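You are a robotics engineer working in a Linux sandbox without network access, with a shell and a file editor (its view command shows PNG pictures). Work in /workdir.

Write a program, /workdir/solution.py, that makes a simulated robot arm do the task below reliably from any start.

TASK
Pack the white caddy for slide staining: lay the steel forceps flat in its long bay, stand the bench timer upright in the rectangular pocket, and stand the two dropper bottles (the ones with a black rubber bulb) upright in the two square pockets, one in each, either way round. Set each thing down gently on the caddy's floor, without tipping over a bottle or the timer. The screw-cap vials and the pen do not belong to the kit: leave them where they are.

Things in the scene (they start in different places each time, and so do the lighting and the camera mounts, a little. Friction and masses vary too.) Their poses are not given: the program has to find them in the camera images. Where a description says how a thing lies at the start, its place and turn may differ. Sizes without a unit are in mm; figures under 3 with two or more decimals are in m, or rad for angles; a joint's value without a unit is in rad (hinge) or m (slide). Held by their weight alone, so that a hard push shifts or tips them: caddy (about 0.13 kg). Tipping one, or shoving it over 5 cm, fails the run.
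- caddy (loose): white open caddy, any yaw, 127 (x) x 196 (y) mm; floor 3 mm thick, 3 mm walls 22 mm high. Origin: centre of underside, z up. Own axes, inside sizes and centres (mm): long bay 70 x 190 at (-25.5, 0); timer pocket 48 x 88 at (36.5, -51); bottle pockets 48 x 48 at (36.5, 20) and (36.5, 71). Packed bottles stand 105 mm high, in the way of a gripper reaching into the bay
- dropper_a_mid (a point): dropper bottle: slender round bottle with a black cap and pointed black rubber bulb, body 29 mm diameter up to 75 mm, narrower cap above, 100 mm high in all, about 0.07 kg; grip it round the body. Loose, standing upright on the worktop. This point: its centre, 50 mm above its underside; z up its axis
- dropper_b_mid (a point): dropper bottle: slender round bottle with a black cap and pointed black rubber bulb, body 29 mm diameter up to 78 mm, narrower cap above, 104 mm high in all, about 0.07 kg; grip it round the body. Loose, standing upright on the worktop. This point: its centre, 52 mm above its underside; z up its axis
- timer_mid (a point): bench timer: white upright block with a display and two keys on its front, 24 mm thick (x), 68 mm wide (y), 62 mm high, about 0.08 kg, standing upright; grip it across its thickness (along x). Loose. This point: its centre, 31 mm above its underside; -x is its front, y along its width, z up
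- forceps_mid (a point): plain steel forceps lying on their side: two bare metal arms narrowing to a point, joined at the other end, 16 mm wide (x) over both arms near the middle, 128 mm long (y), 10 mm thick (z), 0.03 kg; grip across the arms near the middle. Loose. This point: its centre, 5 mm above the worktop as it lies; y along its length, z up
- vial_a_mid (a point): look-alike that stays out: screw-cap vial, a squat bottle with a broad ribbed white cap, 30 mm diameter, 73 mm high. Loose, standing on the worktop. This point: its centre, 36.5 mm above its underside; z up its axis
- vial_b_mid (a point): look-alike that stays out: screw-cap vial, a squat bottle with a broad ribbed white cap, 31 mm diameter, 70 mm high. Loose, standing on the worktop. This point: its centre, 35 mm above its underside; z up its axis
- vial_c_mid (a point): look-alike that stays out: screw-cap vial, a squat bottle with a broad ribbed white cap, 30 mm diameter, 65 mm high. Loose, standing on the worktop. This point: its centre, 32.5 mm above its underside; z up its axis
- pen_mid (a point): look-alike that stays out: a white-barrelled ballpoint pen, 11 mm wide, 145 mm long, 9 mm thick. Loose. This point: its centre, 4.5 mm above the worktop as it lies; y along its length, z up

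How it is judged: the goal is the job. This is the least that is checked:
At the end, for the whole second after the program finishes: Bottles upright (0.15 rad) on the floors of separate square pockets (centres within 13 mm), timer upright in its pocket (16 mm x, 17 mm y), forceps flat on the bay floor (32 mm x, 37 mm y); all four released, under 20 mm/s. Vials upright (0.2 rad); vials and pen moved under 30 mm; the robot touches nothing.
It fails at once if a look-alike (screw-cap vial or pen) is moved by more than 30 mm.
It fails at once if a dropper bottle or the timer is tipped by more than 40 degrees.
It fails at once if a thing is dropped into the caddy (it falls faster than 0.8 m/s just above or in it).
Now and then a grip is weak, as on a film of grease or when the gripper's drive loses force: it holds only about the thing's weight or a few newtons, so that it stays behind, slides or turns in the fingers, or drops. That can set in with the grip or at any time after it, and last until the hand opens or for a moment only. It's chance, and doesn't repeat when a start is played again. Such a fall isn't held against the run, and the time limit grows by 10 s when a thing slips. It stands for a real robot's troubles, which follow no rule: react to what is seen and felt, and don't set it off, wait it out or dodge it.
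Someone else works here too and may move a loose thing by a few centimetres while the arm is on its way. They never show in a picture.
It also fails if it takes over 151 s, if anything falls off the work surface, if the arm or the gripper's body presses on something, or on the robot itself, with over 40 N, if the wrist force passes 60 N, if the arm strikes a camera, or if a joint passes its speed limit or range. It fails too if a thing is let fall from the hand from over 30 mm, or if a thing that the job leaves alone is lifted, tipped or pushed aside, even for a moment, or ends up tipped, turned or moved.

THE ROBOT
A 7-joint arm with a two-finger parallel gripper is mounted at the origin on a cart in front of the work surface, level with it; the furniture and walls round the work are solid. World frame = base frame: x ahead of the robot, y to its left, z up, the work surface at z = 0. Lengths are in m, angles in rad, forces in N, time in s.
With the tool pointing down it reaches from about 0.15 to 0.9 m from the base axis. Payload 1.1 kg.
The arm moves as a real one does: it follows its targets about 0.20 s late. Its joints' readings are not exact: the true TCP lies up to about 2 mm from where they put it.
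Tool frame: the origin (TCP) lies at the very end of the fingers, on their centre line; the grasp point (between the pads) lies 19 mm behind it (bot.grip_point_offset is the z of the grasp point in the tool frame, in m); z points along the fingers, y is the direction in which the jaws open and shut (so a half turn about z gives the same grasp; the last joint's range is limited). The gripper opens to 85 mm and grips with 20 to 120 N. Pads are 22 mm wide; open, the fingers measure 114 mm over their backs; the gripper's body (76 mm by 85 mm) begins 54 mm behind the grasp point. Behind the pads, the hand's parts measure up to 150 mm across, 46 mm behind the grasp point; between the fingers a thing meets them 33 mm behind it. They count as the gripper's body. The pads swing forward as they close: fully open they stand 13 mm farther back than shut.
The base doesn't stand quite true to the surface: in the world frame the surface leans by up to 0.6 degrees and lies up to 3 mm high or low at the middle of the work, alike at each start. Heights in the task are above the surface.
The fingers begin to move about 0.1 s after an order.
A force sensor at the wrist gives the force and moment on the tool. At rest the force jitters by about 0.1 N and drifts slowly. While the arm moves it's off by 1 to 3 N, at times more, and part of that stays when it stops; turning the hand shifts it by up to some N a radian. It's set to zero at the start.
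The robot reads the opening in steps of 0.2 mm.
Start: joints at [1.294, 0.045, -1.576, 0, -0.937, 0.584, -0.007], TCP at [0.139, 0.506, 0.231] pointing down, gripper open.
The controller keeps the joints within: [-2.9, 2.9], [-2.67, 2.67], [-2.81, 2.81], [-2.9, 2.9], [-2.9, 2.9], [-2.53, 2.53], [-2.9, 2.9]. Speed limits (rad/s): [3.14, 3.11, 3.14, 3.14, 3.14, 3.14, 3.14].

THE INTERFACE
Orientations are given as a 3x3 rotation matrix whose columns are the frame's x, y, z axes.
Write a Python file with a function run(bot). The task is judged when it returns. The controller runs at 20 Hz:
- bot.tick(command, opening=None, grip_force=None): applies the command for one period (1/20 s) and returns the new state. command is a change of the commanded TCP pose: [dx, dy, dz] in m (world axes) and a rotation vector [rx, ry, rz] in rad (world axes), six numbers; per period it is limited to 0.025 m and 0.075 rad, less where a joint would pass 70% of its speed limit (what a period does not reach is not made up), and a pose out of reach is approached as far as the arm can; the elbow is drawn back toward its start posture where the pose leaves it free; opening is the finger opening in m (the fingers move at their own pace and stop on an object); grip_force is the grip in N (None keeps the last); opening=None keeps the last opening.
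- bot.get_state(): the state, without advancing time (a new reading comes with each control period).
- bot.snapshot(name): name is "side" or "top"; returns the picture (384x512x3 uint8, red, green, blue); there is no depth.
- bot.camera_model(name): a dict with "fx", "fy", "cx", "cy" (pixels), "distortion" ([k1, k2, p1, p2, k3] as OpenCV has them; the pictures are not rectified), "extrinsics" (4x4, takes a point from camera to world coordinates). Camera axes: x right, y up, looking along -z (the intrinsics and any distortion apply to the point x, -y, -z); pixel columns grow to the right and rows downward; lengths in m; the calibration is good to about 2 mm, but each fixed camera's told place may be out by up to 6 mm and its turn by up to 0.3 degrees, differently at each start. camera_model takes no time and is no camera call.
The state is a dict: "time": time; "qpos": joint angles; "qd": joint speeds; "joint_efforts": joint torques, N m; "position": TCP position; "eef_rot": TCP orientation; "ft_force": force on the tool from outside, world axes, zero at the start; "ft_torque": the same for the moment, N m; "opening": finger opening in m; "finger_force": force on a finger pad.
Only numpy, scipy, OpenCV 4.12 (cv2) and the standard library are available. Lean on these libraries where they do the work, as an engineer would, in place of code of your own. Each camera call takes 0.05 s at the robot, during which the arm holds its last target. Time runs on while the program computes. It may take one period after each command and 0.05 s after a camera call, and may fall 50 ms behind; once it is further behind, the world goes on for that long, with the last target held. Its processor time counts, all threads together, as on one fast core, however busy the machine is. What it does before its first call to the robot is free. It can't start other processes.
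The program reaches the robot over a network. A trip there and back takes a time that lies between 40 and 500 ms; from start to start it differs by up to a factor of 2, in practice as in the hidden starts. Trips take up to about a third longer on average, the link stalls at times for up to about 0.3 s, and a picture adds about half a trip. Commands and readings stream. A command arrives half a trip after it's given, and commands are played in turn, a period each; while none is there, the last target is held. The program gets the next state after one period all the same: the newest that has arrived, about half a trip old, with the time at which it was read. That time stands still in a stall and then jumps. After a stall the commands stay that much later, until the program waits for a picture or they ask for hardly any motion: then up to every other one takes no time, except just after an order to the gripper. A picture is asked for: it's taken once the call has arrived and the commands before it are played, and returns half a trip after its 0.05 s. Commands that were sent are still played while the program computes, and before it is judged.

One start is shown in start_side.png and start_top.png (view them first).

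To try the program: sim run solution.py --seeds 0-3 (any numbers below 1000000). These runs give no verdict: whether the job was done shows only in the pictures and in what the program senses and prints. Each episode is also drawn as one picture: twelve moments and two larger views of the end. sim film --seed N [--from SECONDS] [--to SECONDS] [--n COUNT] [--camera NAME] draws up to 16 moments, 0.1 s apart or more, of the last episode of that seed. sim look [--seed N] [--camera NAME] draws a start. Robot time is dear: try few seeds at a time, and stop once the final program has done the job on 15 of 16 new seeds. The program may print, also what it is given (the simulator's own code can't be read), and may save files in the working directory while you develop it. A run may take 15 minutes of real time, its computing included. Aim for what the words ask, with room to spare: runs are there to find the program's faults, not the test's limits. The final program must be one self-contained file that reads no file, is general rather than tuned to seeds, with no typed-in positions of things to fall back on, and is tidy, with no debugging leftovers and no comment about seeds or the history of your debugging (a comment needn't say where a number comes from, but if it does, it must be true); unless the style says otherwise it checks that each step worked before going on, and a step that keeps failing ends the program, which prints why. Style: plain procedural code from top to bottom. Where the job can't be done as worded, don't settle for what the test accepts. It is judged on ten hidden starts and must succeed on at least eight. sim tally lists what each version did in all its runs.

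View /workdir/start_side.png

View /workdir/start_top.png

```bash
cd /workdir; ls -la; sim --help; sim run --help; sim look --help; nproc; python3 -c "import cv2,scipy,numpy;print(cv2.__version__,scipy.__version__,numpy.__version__)"; pip list 2>/dev/null
```

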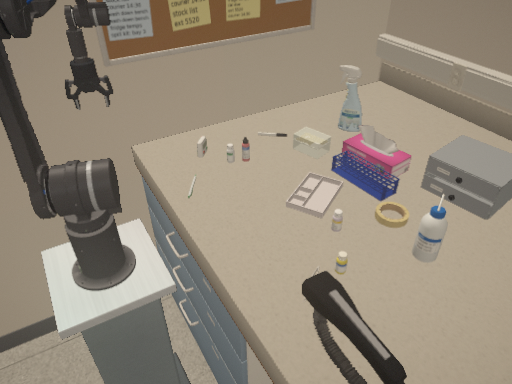

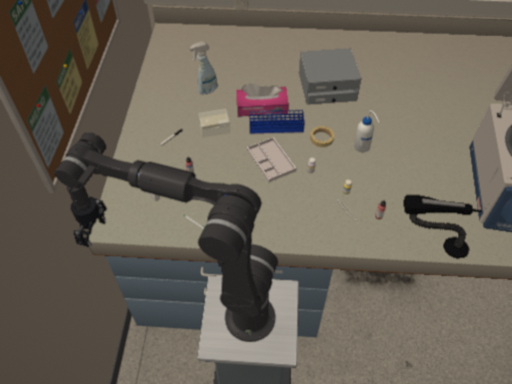

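```text
total 488
drwxr-xr-x  3 agent agent   4096 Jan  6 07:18 .
drwxr-xr-x 23 root  root    4096 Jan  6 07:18 ..
drwxr-xr-x  2 agent agent   4096 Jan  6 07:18 pics
-rw-r--r--  1 agent agent 258547 Jan  1  1970 start_side.png
-rw-r--r--  1 agent agent 224732 Jan  1  1970 start_top.png
usage: sim [-h] {run,look,film,tally} ...

positional arguments:
  {run,look,film,tally}

options:
  -h, --help            show this help message and exit
usage: sim run [-h] [--seeds SEEDS] [--film] program

positional arguments:
  program

options:
  -h, --help     show this help message and exit
  --seeds SEEDS
  --film
usage: sim look [-h] [--seed SEED] [--camera CAMERA]

options:
  -h, --help       show this help message and exit
  --seed SEED
  --camera CAMERA
4
4.12.0 1.16.1 2.3.5
```

```bash
cd /workdir; for s in 0 1 2 3 4 5; do sim look --seed $s; done; ls -la pics; sim film --help; sim tally
python3 -c "
import cv2
for n in ['side','top']:
    a=cv2.imread(f'start_{n}.png');print(a.shape)
a=cv2.imread('start_side.png')[100:300,150:400];b=cv2.imread('start_top.png')[90:260,140:420]
cv2.imwrite('/tmp/a.png',cv2.resize(a,None,fx=5,fy=5,interpolation=cv2.INTER_CUBIC));cv2.imwrite('/tmp/b.png',cv2.resize(b,None,fx=5,fy=5,interpolation=cv2.INTER_CUBIC))"
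```

View /tmp/a.png

View /tmp/b.png

```text
picture: /workdir/pics/look_1.png
picture: /workdir/pics/look_2.png
picture: /workdir/pics/look_3.png
picture: /workdir/pics/look_4.png
picture: /workdir/pics/look_5.png
picture: /workdir/pics/look_6.png
total 1588
drwxr-xr-x 2 agent agent   4096 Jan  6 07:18 .
drwxr-xr-x 3 agent agent   4096 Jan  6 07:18 ..
-rw-r--r-- 1 agent agent 266488 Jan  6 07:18 look_1.png
-rw-r--r-- 1 agent agent 264981 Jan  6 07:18 look_2.png
-rw-r--r-- 1 agent agent 269820 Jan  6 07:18 look_3.png
-rw-r--r-- 1 agent agent 268332 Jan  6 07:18 look_4.png
-rw-r--r-- 1 agent agent 262468 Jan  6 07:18 look_5.png
-rw-r--r-- 1 agent agent 271836 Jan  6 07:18 look_6.png
usage: sim film [-h] [--seed SEED] [--from START] [--to STOP] [--n N]
                [--camera CAMERA]

options:
  -h, --help       show this help message and exit
  --seed SEED
  --from START
  --to STOP
  --n N
  --camera CAMERA
no runs yet
(384, 512, 3)
(384, 512, 3)
```

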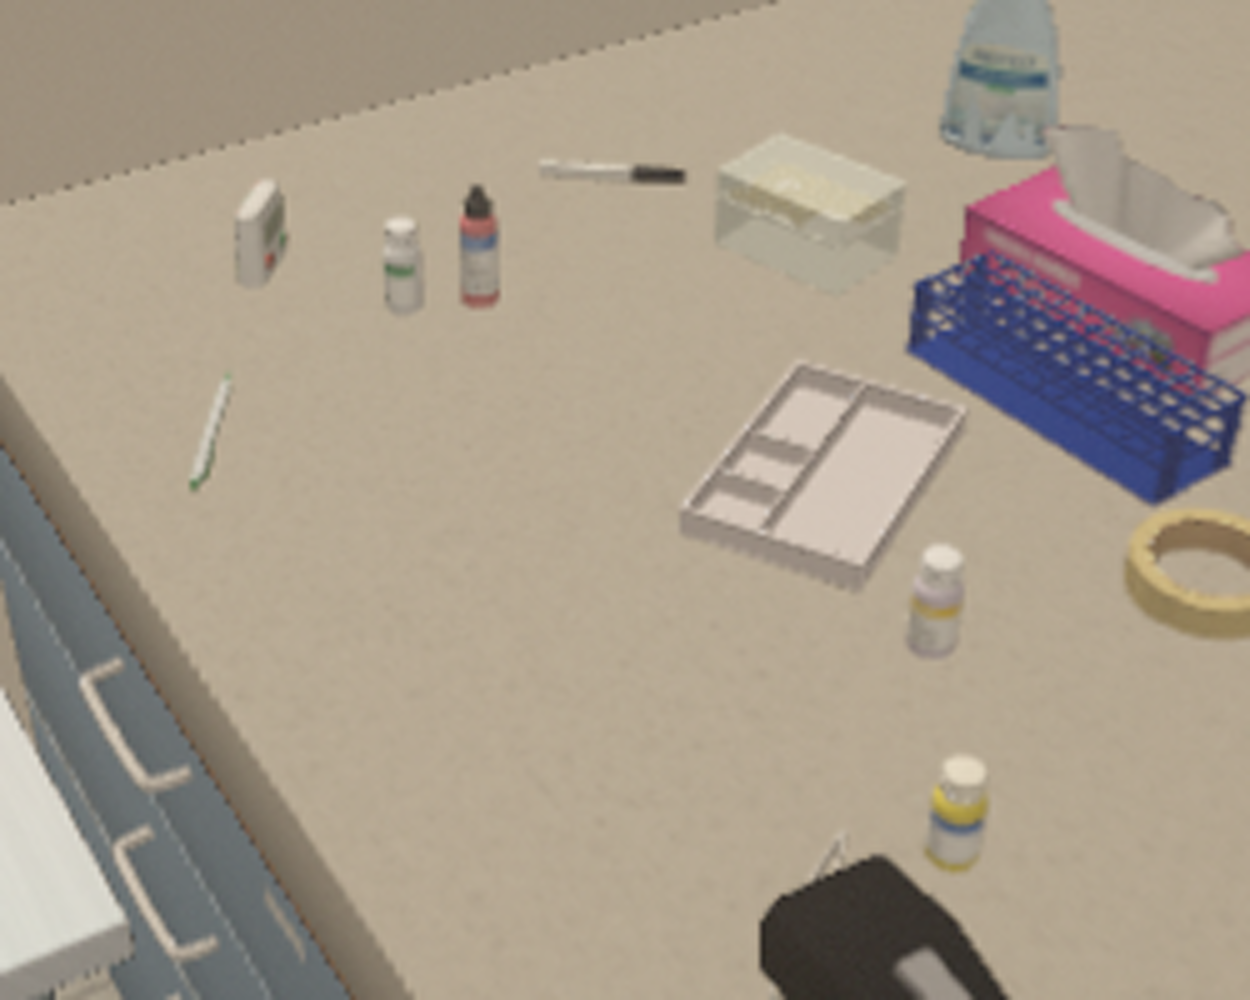

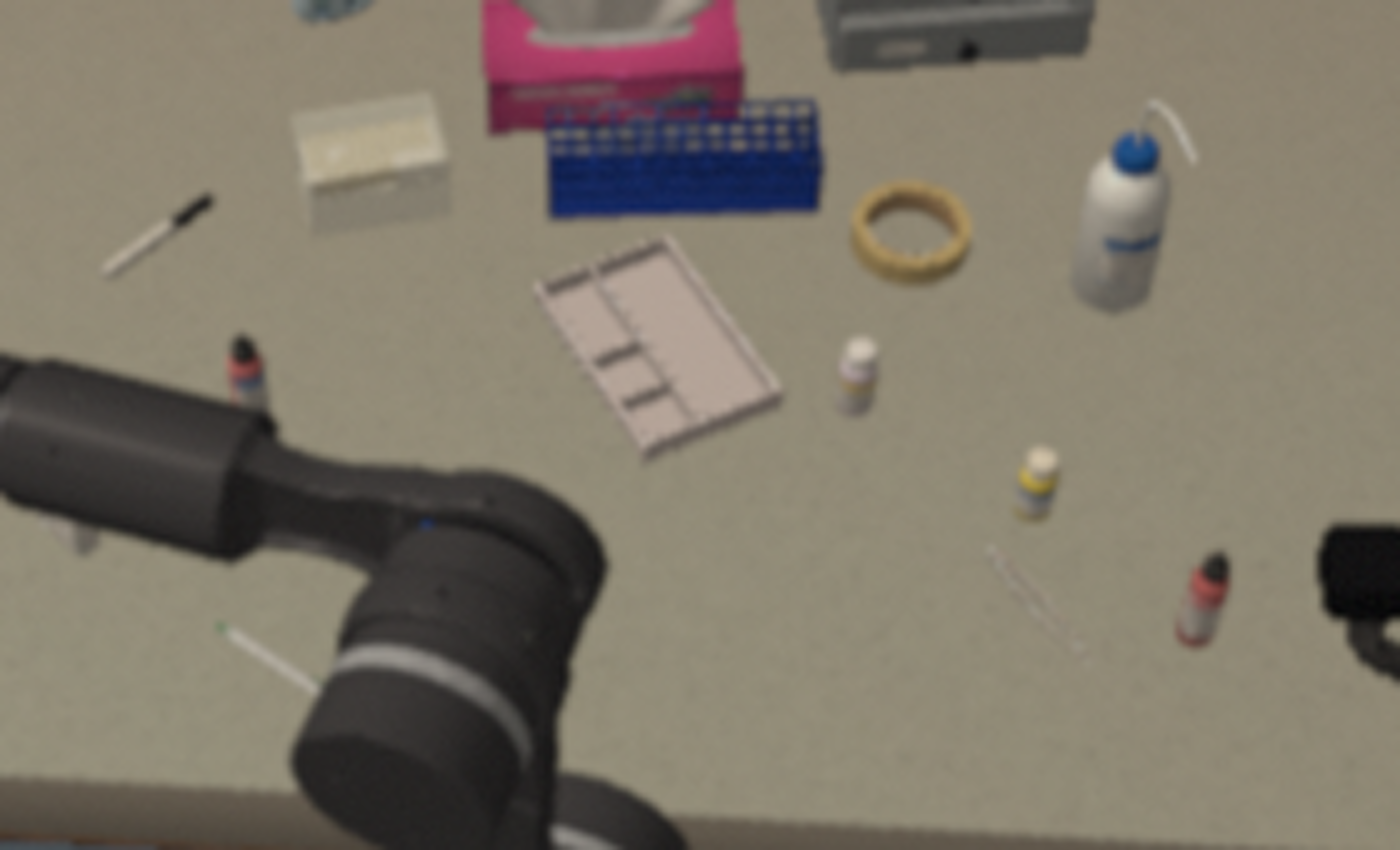

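```bash
cd /workdir; for s in 0 1 2 3 4 5; do sim look --seed $s --camera top; done; python3 -c "
import cv2,numpy as np
L=[cv2.imread(f'pics/look_{i}.png') for i in range(1,13)]
print([l.shape for l in L])
cv2.imwrite('/tmp/a.png',np.vstack([np.hstack(L[:3]),np.hstack(L[3:6]),np.hstack(L[6:9]),np.hstack(L[9:])]))"
```

View /tmp/a.png

```text
picture: /workdir/pics/look_7.png
picture: /workdir/pics/look_8.png
picture: /workdir/pics/look_9.png
picture: /workdir/pics/look_10.png
picture: /workdir/pics/look_11.png
picture: /workdir/pics/look_12.png
[(384, 512, 3), (384, 512, 3), (384, 512, 3), (384, 512, 3), (384, 512, 3), (384, 512, 3), (384, 512, 3), (384, 512, 3), (384, 512, 3), (384, 512, 3), (384, 512, 3), (384, 512, 3)]
```

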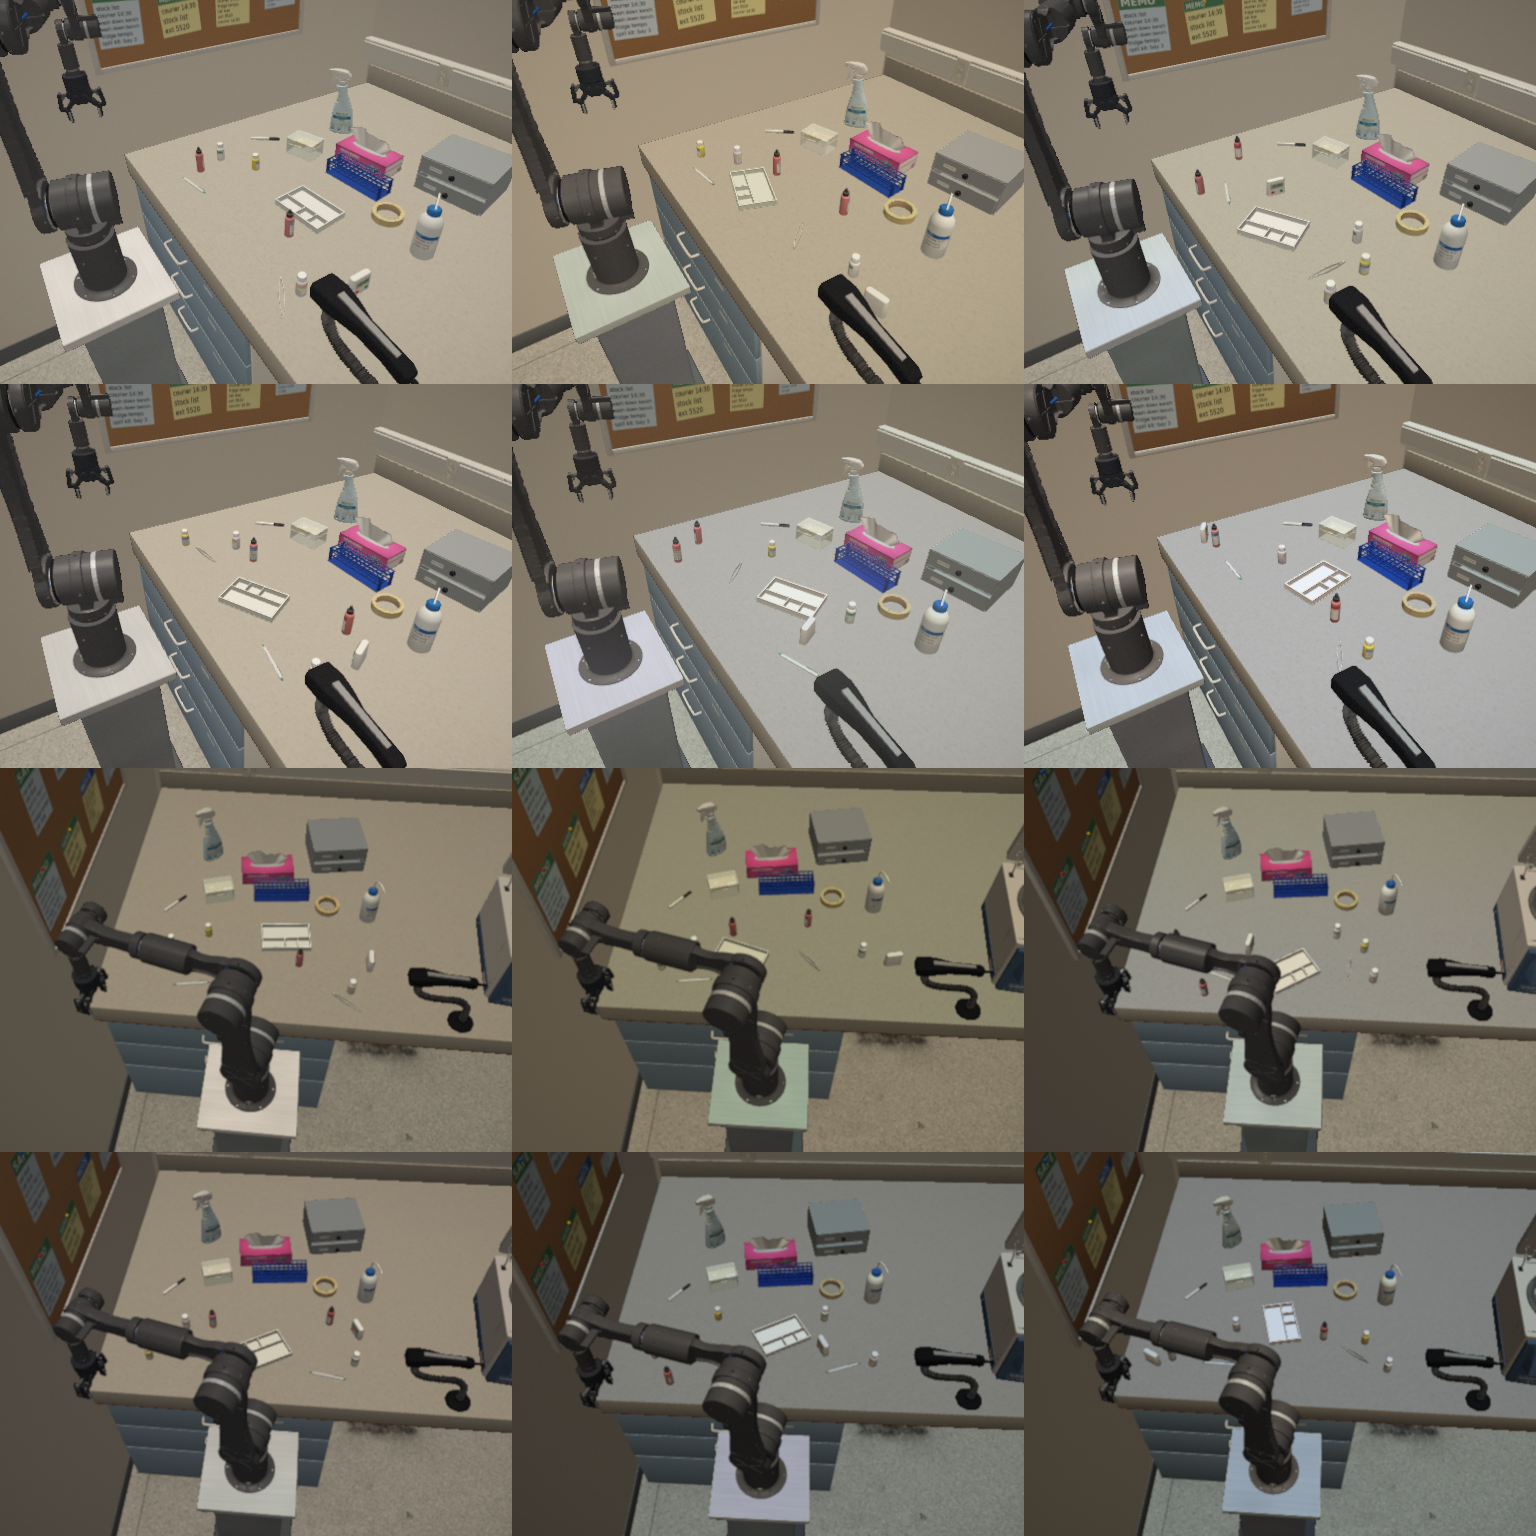

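```bash
cd /workdir; mkdir -p dev data; cat > dev/probe.py <<'E'
import numpy as np, pickle, time
from scipy.spatial.transform import Rotation as Rot
def run(bot):
    np.set_printoptions(precision=4,suppress=True)
    D={'cam':{n:bot.camera_model(n) for n in('side','top')},'log':[],'img':[]}
    print(D['cam']); s=bot.get_state(); print(s, bot.grip_point_offset, [a for a in dir(bot) if a[0]!='_'])
    def snap(n):
        im=bot.snapshot(n); s=bot.get_state(); D['img'].append((n,im,s)); print(n,s['time'])
    for i in range(3): snap('side');snap('top')
    p=np.array(s['position']);R=np.array(s['eef_rot'])
    def go(t,rv=(0,0,0),T=2.0,op=None):
        nonlocal p,R
        n=int(T*20);t=np.array(t);d=t-p;rv=np.array(rv,float)
        u=np.linspace(0,1,n+1);u=np.diff(3*u**2-2*u**3)
        for k in list(u)+[0]*14:
            s=bot.tick(np.r_[d*k,rv*k],op);p=p+d*k;D['log'].append((p.copy(),s))
        print(t,s['position'],s['qpos'],s['ft_force'],s['time'])
    go([0.139,0.45,0.30],T=1)
    go([0.0,0.33,0.33],(0,0,.3),T=1.5);snap('side');snap('top')
    go([0.3,0.3,0.25],(0,0,-.8),op=0.0);snap('side');snap('top')
    go([0.45,0.0,0.22],(0,0,-.8),op=0.04);snap('side');snap('top')
    go([0.35,-0.3,0.25],(0,0,-.8),op=0.085);snap('side');snap('top')
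    go([0.1,-0.3,0.3],(0.2,0.2,-.3));snap('side');snap('top')
    pickle.dump(D,open('data/probe.pkl','wb'))
E
sim run dev/probe.py --seeds 0
```

```text
seed 0: ran (18.37 s)
  peaks (forces smoothed over 0.04 s; joint_speed as a share of its limit): {'wrist_N': 0.55, 'joint_speed': 0.2}
  printed:
    {'side': {'fx': 405.6829048298215, 'fy': 405.6829048298215, 'cx': 256.32858081332887, 'cy': 194.29110203433345, 'distortion': array([-0.0171,  0.    ,  0.    ,  0.    ,  0.    ]), 'extrinsics': array([[ 0.8405,  0.343 , -0.4194, -0.0432],
           [-0.5411,  0.4906, -0.683 , -0.8799],
           [-0.0285,  0.801 ,  0.598 ,  0.8488],
           [ 0.    ,  0.    ,  0.    ,  1.    ]])}, 'top': {'fx': 521.1703654339443, 'fy': 521.1703654339443, 'cx': 251.78618753491384, 'cy': 183.94541316854603, 'distortion': array([-0.0102,  0.    ,  0.    ,  0.    ,  0.    ]), 'extrinsics': array([[ 0.0878,  0.7912, -0.6053, -0.6913],
           [-0.9961,  0.0698, -0.0533, -0.0684],
           [ 0.0001,  0.6076,  0.7942,  1.6617],
           [ 0.    ,  0.    ,  0.    ,  1.    ]])}}
    {'time': 0.0, 'qpos': array([ 1.2945,  0.0452, -1.5765,  0.0001, -0.9369,  0.5844, -0.0075]), 'qd': array([-0.003 , -0.0013, -0.0025, -0.0001,  0.0016,  0.0047,  0.0005]), 'joint_efforts': array([ -0.2202, -29.4162,  26.8365,  -0.7199,   1.5299,   0.0046,
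             0.0099]), 'position': array([0.1393, 0.5057, 0.2306]), 'eef_rot': array([[ 0.2656,  0.9641, -0.0005],
           [ 0.9641, -0.2656, -0.0014],
           [-0.0014, -0.0001, -1.    ]]), 'ft_force': array([0., 0., 0.]), 'ft_torque': array([-0.0028, -0.0018, -0.0043]), 'finger_force': 0.0, 'opening': 0.085383} -0.0187 ['MotionError', 'camera_model', 'get_state', 'grip_point_offset', 'snapshot', 'tick']
    side 0.1083
    top 0.2583
    side 0.45
    top 0.5833
    side 0.7083
    top 0.8917
    [0.139 0.45  0.3  ] [0.1391 0.4503 0.3004] [ 1.2629 -0.1029 -1.5718  0.0001 -1.025   0.6483 -0.0392] [-0.1396  0.1412 -0.2671] 2.5917
    [0.   0.33 0.33] [0.0003 0.3304 0.3306] [ 1.5581 -0.4412 -1.7556  0.0001 -1.1835  0.6442 -0.0435] [-0.4821  0.085  -0.257 ] 4.7833
    side 4.95
    top 5.0833
    [0.3  0.3  0.25] [0.2999 0.3004 0.2508] [ 0.7769 -0.2027 -1.7558  0.0001 -1.0361  0.5525 -0.0255] [ 0.7092  0.0305 -0.4182] 7.7833
    side 7.925
    top 8.0583
    [0.45 0.   0.22] [0.4501 0.0006 0.2207] [-0.0074 -0.1275 -1.7562  0.0001 -0.9894  0.5233 -0.0099] [ 0.8571 -0.8793  0.0895] 10.775
    side 10.9417
    top 11.075
    [ 0.35 -0.3   0.25] [ 0.3502 -0.2994  0.2507] [-0.7159 -0.1151 -1.6838  0.0001 -1.0026  0.5705  0.0817] [ 0.612  -1.608   0.1217] 13.7833
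    side 13.9333
    top 14.0667
    [ 0.1 -0.3  0.3] [ 0.1002 -0.2995  0.3007] [-1.1706 -0.2411 -1.6913 -0.07   -1.2112  0.754  -0.0889] [ 0.264  -2.1485 -0.4171] 16.7667
    side 16.9083
    top 17.0333
seed 0 drawn, picture: /workdir/pics/film_1_0.png
1 run
```

```bash
cd /workdir; python3 -c "
import pickle,cv2,numpy as np
D=pickle.load(open('data/probe.pkl','rb'))
I=[i[1][...,::-1] for i in D['img']]
print(np.std(I[0].astype(float)-I[2])/1.41,np.std(I[1].astype(float)-I[3])/1.41, [i.mean() for i in I[:6]])
cv2.imwrite('/tmp/a.png',np.vstack([np.hstack(I[6:12:2]),np.hstack(I[7:12:2]),np.hstack(I[12:15])]))
cv2.imwrite('/tmp/b.png',np.hstack([np.clip(128+8*(I[0].astype(float)-I[2]),0,255),np.clip(128+8*(I[1].astype(float)-I[3]),0,255)]))
for p,s in D['log'][:80]: print(round(s['time'],3),p.round(4),s['position'].round(4),s['ft_force'].round(2))
"
```

View /tmp/a.png

View /workdir/pics/film_1_0.png

```text
1.027454773449823 0.7007156007096935 [np.float64(132.4725138346354), np.float64(102.79562377929688), np.float64(132.47556389702692), np.float64(102.78493754069011), np.float64(132.47648111979166), np.float64(102.78458150227864)]
0.942 [0.1393 0.5053 0.2311] [0.1394 0.5061 0.231 ] [-0.18 -0.44  0.02]
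0.992 [0.1393 0.5042 0.2325] [0.1394 0.5061 0.231 ] [-0.03 -0.09  0.01]
1.042 [0.1393 0.5024 0.2348] [0.1394 0.5061 0.231 ] [-0.16 -0.18  0.17]
1.092 [0.1393 0.4999 0.2378] [0.1394 0.5061 0.231 ] [-0.05  0.01 -0.2 ]
1.142 [0.1392 0.497  0.2414] [0.1394 0.5061 0.2315] [ 0.08  0.25 -0.39]
1.192 [0.1392 0.4937 0.2456] [0.1394 0.506  0.2326] [ 0.09  0.17 -0.3 ]
1.242 [0.1392 0.49   0.2502] [0.1392 0.5051 0.2344] [-0.53  0.89 -0.51]
1.292 [0.1392 0.4861 0.255 ] [0.139  0.5032 0.2369] [-0.87 -0.2  -0.36]
1.342 [0.1392 0.482  0.2601] [0.139 0.501 0.24 ] [-0.47  0.73 -1.57]
1.392 [0.1391 0.4779 0.2653] [0.1391 0.4983 0.2436] [-0.2   1.08 -0.64]
1.442 [0.1391 0.4737 0.2705] [0.1392 0.4953 0.2477] [-0.04 -0.81 -0.58]
1.483 [0.1391 0.4696 0.2756] [0.1393 0.4924 0.2514] [0.27 0.67 0.44]
1.542 [0.1391 0.4657 0.2804] [0.1394 0.4881 0.257 ] [-0.39  1.21 -0.21]
1.592 [0.1391 0.462  0.285 ] [0.1395 0.4842 0.2619] [-0.41  1.05  0.5 ]
1.642 [0.139  0.4587 0.2892] [0.1395 0.4801 0.2668] [0.51 0.2  1.73]
1.683 [0.139  0.4558 0.2928] [0.1395 0.4766 0.2709] [-0.39  0.13 -0.36]
1.742 [0.139  0.4534 0.2958] [0.1395 0.4718 0.2763] [0.21 0.46 0.32]
1.792 [0.139  0.4516 0.2981] [0.1394 0.4677 0.2806] [-1.07  0.55 -0.45]
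1.842 [0.139  0.4504 0.2995] [0.1393 0.4639 0.2846] [ 0.24  0.   -0.14]
1.892 [0.139 0.45  0.3  ] [0.1392 0.4603 0.2882] [1.05 0.07 0.37]
1.942 [0.139 0.45  0.3  ] [0.1391 0.4572 0.2912] [ 1.09 -0.13 -0.22]
1.992 [0.139 0.45  0.3  ] [0.139  0.4546 0.2937] [0.19 0.37 0.25]
2.042 [0.139 0.45  0.3  ] [0.1389 0.4526 0.2956] [ 0.52 -0.01 -0.21]
2.092 [0.139 0.45  0.3  ] [0.1389 0.4514 0.2971] [ 0.01 -0.13 -0.17]
2.125 [0.139 0.45  0.3  ] [0.1389 0.451  0.2978] [-0.54  0.06  0.  ]
2.183 [0.139 0.45  0.3  ] [0.1389 0.4506 0.2987] [-0.47  0.34 -0.17]
2.242 [0.139 0.45  0.3  ] [0.139  0.4504 0.2993] [-0.14 -0.05  0.1 ]
2.292 [0.139 0.45  0.3  ] [0.139  0.4503 0.2995] [-0.23  0.49 -0.18]
2.342 [0.139 0.45  0.3  ] [0.139  0.4503 0.2997] [ 0.03  0.35 -0.12]
2.383 [0.139 0.45  0.3  ] [0.139  0.4503 0.2999] [-0.21  0.02 -0.44]
2.442 [0.139 0.45  0.3  ] [0.139  0.4503 0.3   ] [-0.23  0.36 -0.36]
2.492 [0.139 0.45  0.3  ] [0.139  0.4503 0.3002] [-0.26 -0.03 -0.44]
2.533 [0.139 0.45  0.3  ] [0.139  0.4503 0.3003] [-0.63  0.07 -0.04]
2.592 [0.139 0.45  0.3  ] [0.1391 0.4503 0.3004] [-0.14  0.14 -0.27]
2.642 [0.1385 0.4496 0.3001] [0.1391 0.4503 0.3005] [-0.07  0.21 -0.41]
2.683 [0.1372 0.4485 0.3004] [0.1391 0.4503 0.3005] [-0.07  0.01 -0.29]
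2.742 [0.1351 0.4466 0.3008] [0.1391 0.4503 0.3006] [-0.01  0.14 -0.48]
2.792 [0.1322 0.4442 0.3015] [0.1391 0.4503 0.3007] [ 0.1   0.42 -0.5 ]
2.842 [0.1287 0.4411 0.3022] [0.139  0.4501 0.301 ] [ 0.11  0.1  -0.38]
2.892 [0.1245 0.4375 0.3031] [0.1388 0.4496 0.3019] [ 0.31 -0.58 -0.1 ]
2.933 [0.1198 0.4334 0.3041] [0.1383 0.4491 0.3031] [0.63 0.72 0.12]
2.975 [0.1146 0.429  0.3053] [0.1369 0.448  0.304 ] [0.64 0.2  0.33]
3.042 [0.109  0.4241 0.3065] [0.1332 0.4446 0.3047] [0.08 0.3  1.01]
3.092 [0.103  0.4189 0.3078] [0.1294 0.4411 0.3049] [0.56 2.09 0.43]
3.133 [0.0966 0.4134 0.3091] [0.1258 0.4379 0.3052] [-0.12  0.31 -0.25]
3.183 [0.0901 0.4078 0.3106] [0.121  0.434  0.3058] [-0.   -0.31 -0.74]
3.242 [0.0833 0.4019 0.312 ] [0.115  0.4291 0.3068] [ 0.72 -0.29  0.29]
3.283 [0.0764 0.396  0.3135] [0.1103 0.4252 0.3077] [ 0.77 -0.3  -0.29]
3.333 [0.0695 0.39   0.315 ] [0.1044 0.4203 0.3088] [ 0.62 -0.63 -0.92]
3.392 [0.0626 0.384  0.3165] [0.0971 0.4142 0.3104] [-0.87 -0.37  0.46]
3.442 [0.0557 0.3781 0.318 ] [0.0907 0.4087 0.3118] [-0.18  0.1   1.05]
3.492 [0.0489 0.3722 0.3194] [0.084  0.403  0.3132] [ 0.41  1.19 -0.95]
3.533 [0.0424 0.3666 0.3209] [0.0784 0.3982 0.3145] [ 1.18  0.23 -1.89]
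3.592 [0.036  0.3611 0.3222] [0.0705 0.3914 0.3162] [-0.75  0.69 -0.01]
3.642 [0.03   0.3559 0.3235] [0.0637 0.3855 0.3177] [-1.46 -0.15 -1.95]
3.692 [0.0244 0.351  0.3247] [0.0569 0.3797 0.3192] [-0.33 -0.99  0.37]
3.742 [0.0192 0.3466 0.3259] [0.0503 0.374  0.3207] [-0.48 -0.83 -0.26]
3.792 [0.0145 0.3425 0.3269] [0.0438 0.3686 0.3221] [-0.2  -0.94  0.38]
3.833 [0.0103 0.3389 0.3278] [0.0386 0.3642 0.3232] [ 0.67 -0.39  0.65]
3.883 [0.0068 0.3358 0.3285] [0.0326 0.3592 0.3244] [ 0.57 -0.16 -0.27]
3.942 [0.0039 0.3334 0.3292] [0.0261 0.3537 0.3257] [-0.94  0.84 -1.43]
3.992 [0.0018 0.3315 0.3296] [0.021  0.3495 0.3267] [-0.62  1.19  0.69]
4.042 [0.0005 0.3304 0.3299] [0.0163 0.3456 0.3276] [-0.51 -0.19  0.91]
4.092 [0.   0.33 0.33] [0.0122 0.342  0.3284] [-0.28 -0.66  0.34]
4.142 [0.   0.33 0.33] [0.0087 0.3387 0.3291] [-0.56 -1.77 -0.64]
4.183 [0.   0.33 0.33] [0.0063 0.3365 0.3296] [-0.24 -1.45 -0.  ]
4.242 [0.   0.33 0.33] [0.0037 0.3342 0.3301] [-0.38 -0.59  0.64]
4.283 [0.   0.33 0.33] [0.0025 0.333  0.3303] [-0.48 -0.11 -0.1 ]
4.333 [0.   0.33 0.33] [0.0016 0.3321 0.3305] [-0.81  0.01 -0.04]
4.392 [0.   0.33 0.33] [0.001  0.3315 0.3305] [-0.74  0.24 -0.2 ]
4.433 [0.   0.33 0.33] [0.0007 0.3312 0.3305] [-0.7   0.26 -0.14]
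4.492 [0.   0.33 0.33] [0.0006 0.3309 0.3305] [-0.44  0.37 -0.39]
4.542 [0.   0.33 0.33] [0.0005 0.3308 0.3305] [-0.35  0.24 -0.1 ]
4.592 [0.   0.33 0.33] [0.0004 0.3306 0.3305] [-0.1   0.19 -0.28]
4.642 [0.   0.33 0.33] [0.0004 0.3306 0.3305] [-0.11  0.02  0.02]
4.683 [0.   0.33 0.33] [3.000e-04 3.305e-01 3.305e-01] [-0.68 -0.17  0.29]
4.742 [0.   0.33 0.33] [3.000e-04 3.304e-01 3.305e-01] [-0.47  0.05  0.04]
4.783 [0.   0.33 0.33] [3.000e-04 3.304e-01 3.306e-01] [-0.48  0.09 -0.26]
5.133 [0.0006 0.3299 0.3299] [1.000e-04 3.301e-01 3.306e-01] [-0.59  0.   -0.12]
5.183 [0.0022 0.3298 0.3294] [1.000e-04 3.301e-01 3.306e-01] [-0.25  0.24 -0.24]
[ WARN:0@0.113] global loadsave.cpp:1063 imwrite_ Unsupported depth image for selected encoder is fallbacked to CV_8U.
```

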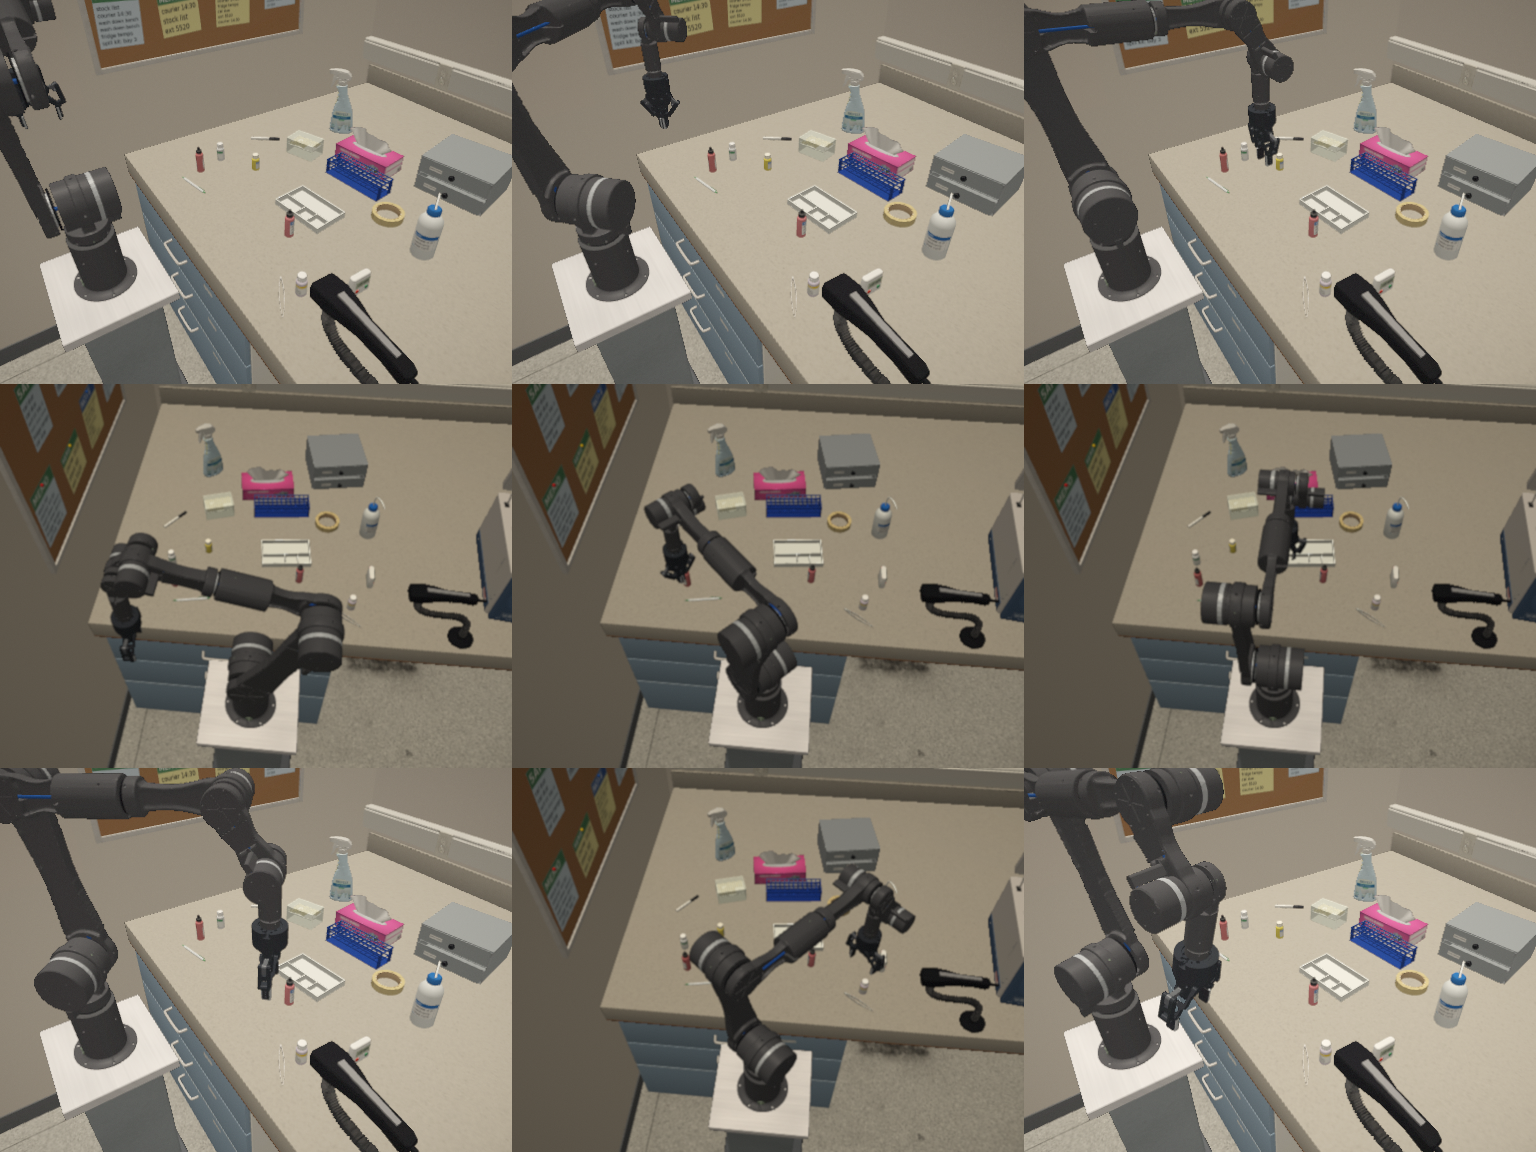

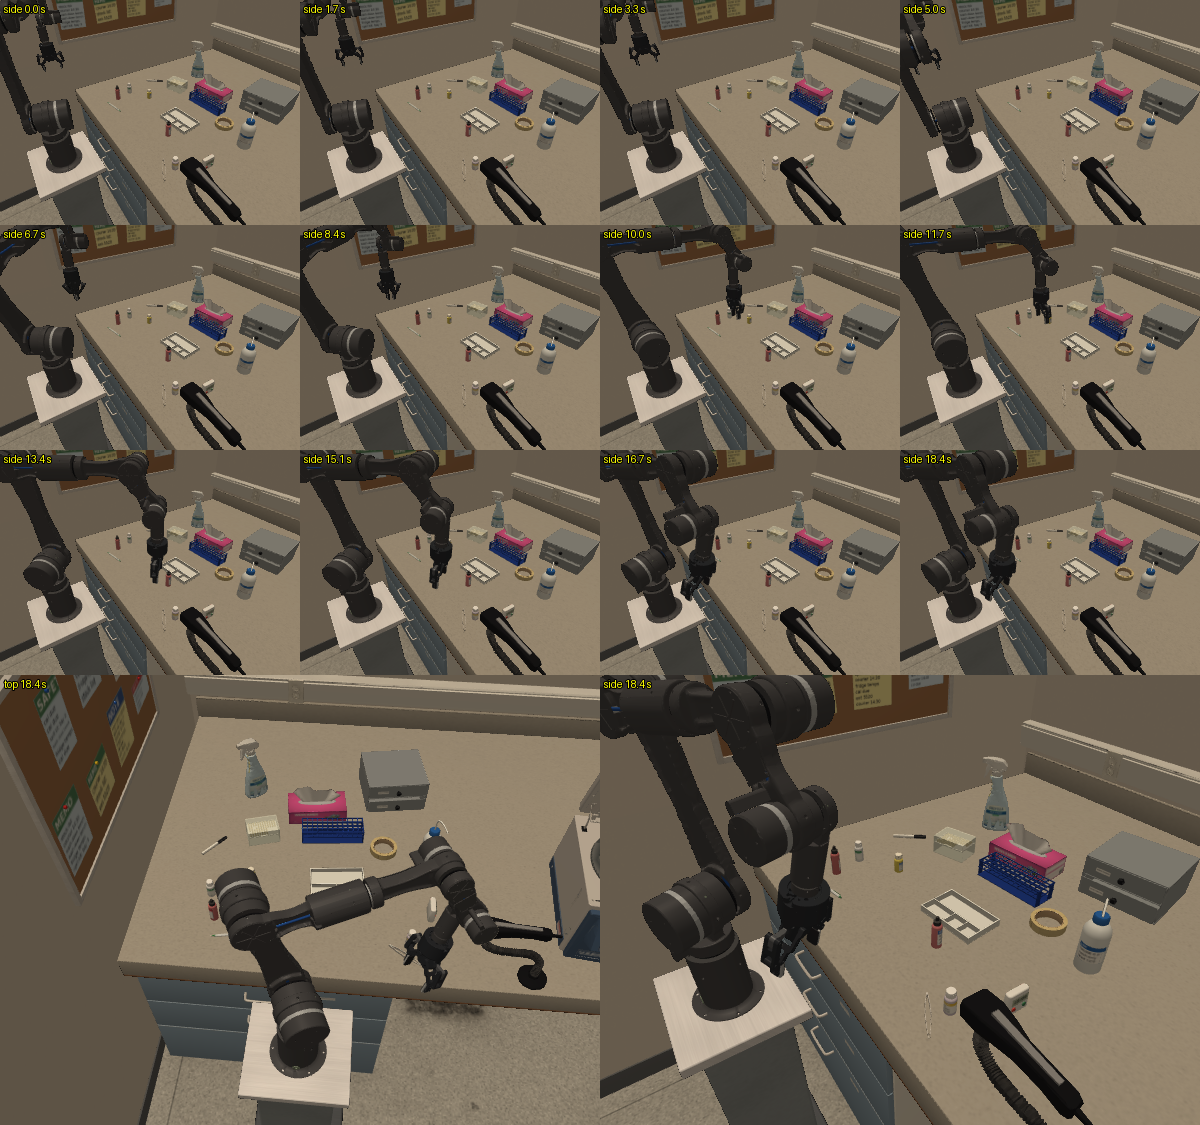

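```bash
cd /workdir; cat > dev/k.py <<'E'
import pickle,cv2,numpy as np
np.set_printoptions(precision=4,suppress=True)
D=pickle.load(open('data/probe.pkl','rb'))
S=[s for p,s in D['log'] if abs(s['qpos'][3])<.002]
A=[];b=[];lat=[]
for s in S:
    q=s['qpos'];p=s['position'];th=np.cumsum([q[1],-q[2],-q[4],q[5]])
    r=p[0]*np.cos(q[0])+p[1]*np.sin(q[0]);lat.append(-p[0]*np.sin(q[0])+p[1]*np.cos(q[0]))
    A+=[np.r_[np.sin(th),0],np.r_[np.cos(th),1]];b+=[r,p[2]]
x,res,_,sv=np.linalg.lstsq(np.array(A),np.array(b),rcond=None);print(x,np.std(np.array(A)@x-b),sv,np.mean(lat),np.std(lat))
def proj(c,P):
    E=c['extrinsics'];Q=(np.atleast_2d(P)-E[:3,3])@E[:3,:3];x=Q[:,0]/-Q[:,2];y=Q[:,1]/Q[:,2];k=1+c['distortion'][0]*(x*x+y*y)
    return np.c_[c['fx']*x*k+c['cx'],c['fy']*y*k+c['cy']]
T=[]
for n,im,s in [D['img'][i] for i in (0,8,10,12,14,1,7,9,13,15)]:
    u=proj(D['cam'][n],s['position'])[0];x0,y0=int(u[0])-30,int(u[1])-60
    c=cv2.resize((255*(im[y0:y0+75,x0:x0+60,::-1]/255)**.6).astype('uint8'),None,fx=6,fy=6,interpolation=cv2.INTER_NEAREST)
    cv2.circle(c,tuple(((u-[x0,y0]+.5)*6).astype(int)),3,(0,0,255),-1);T.append(c)
cv2.imwrite('/tmp/a.png',np.vstack([np.hstack(T[:5]),np.hstack(T[5:])]))
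def ray(c,u):
    d=c['extrinsics'][:3,:3]@[(u[0]-c['cx'])/c['fx'],-(u[1]-c['cy'])/c['fy'],-1];return c['extrinsics'][:3,3],d/np.linalg.norm(d)
def tri(a,b):
    o,d=ray(D['cam']['side'],a);p,e=ray(D['cam']['top'],b);t=np.linalg.lstsq(np.c_[d,-e],p-o,rcond=None)[0];return o+t[0]*d,p+t[1]*e
print('lamp',tri((322,280),(410,205)),'wash',tri((437,210),(373,123)))
for u in [(91,240),(500,280),(254,131),(308,131),(327,145),(165,141),(205,132),(370,152),(460,258)]:
    o,d=ray(D['cam']['top'],u);print(u,o-d*o[2]/d[2])
E
python3 dev/k.py
```

View /tmp/a.png

```text
[0.3963 0.4368 0.1287 0.3083 0.2726] 2.128054629212524e-07 [31.4719 17.6387  1.702   0.6955  0.1362] 0.0039520527156787465 1.541846816287377e-05
lamp (array([ 0.329 , -0.5009,  0.254 ]), array([ 0.3364, -0.5   ,  0.2592])) wash (array([ 0.801 , -0.4222,  0.1546]), array([ 0.8032, -0.4227,  0.1569]))
(91, 240) [0.2619 0.6141 0.    ]
(500, 280) [ 0.2279 -0.8643  0.    ]
(254, 131) [0.865  0.0589 0.    ]
(308, 131) [ 0.8856 -0.1753  0.    ]
(327, 145) [ 0.8112 -0.2577  0.    ]
(165, 141) [0.7732 0.4337 0.    ]
(205, 132) [0.8404 0.2705 0.    ]
(370, 152) [ 0.7876 -0.4381  0.    ]
(460, 258) [ 0.305  -0.7377  0.    ]
```

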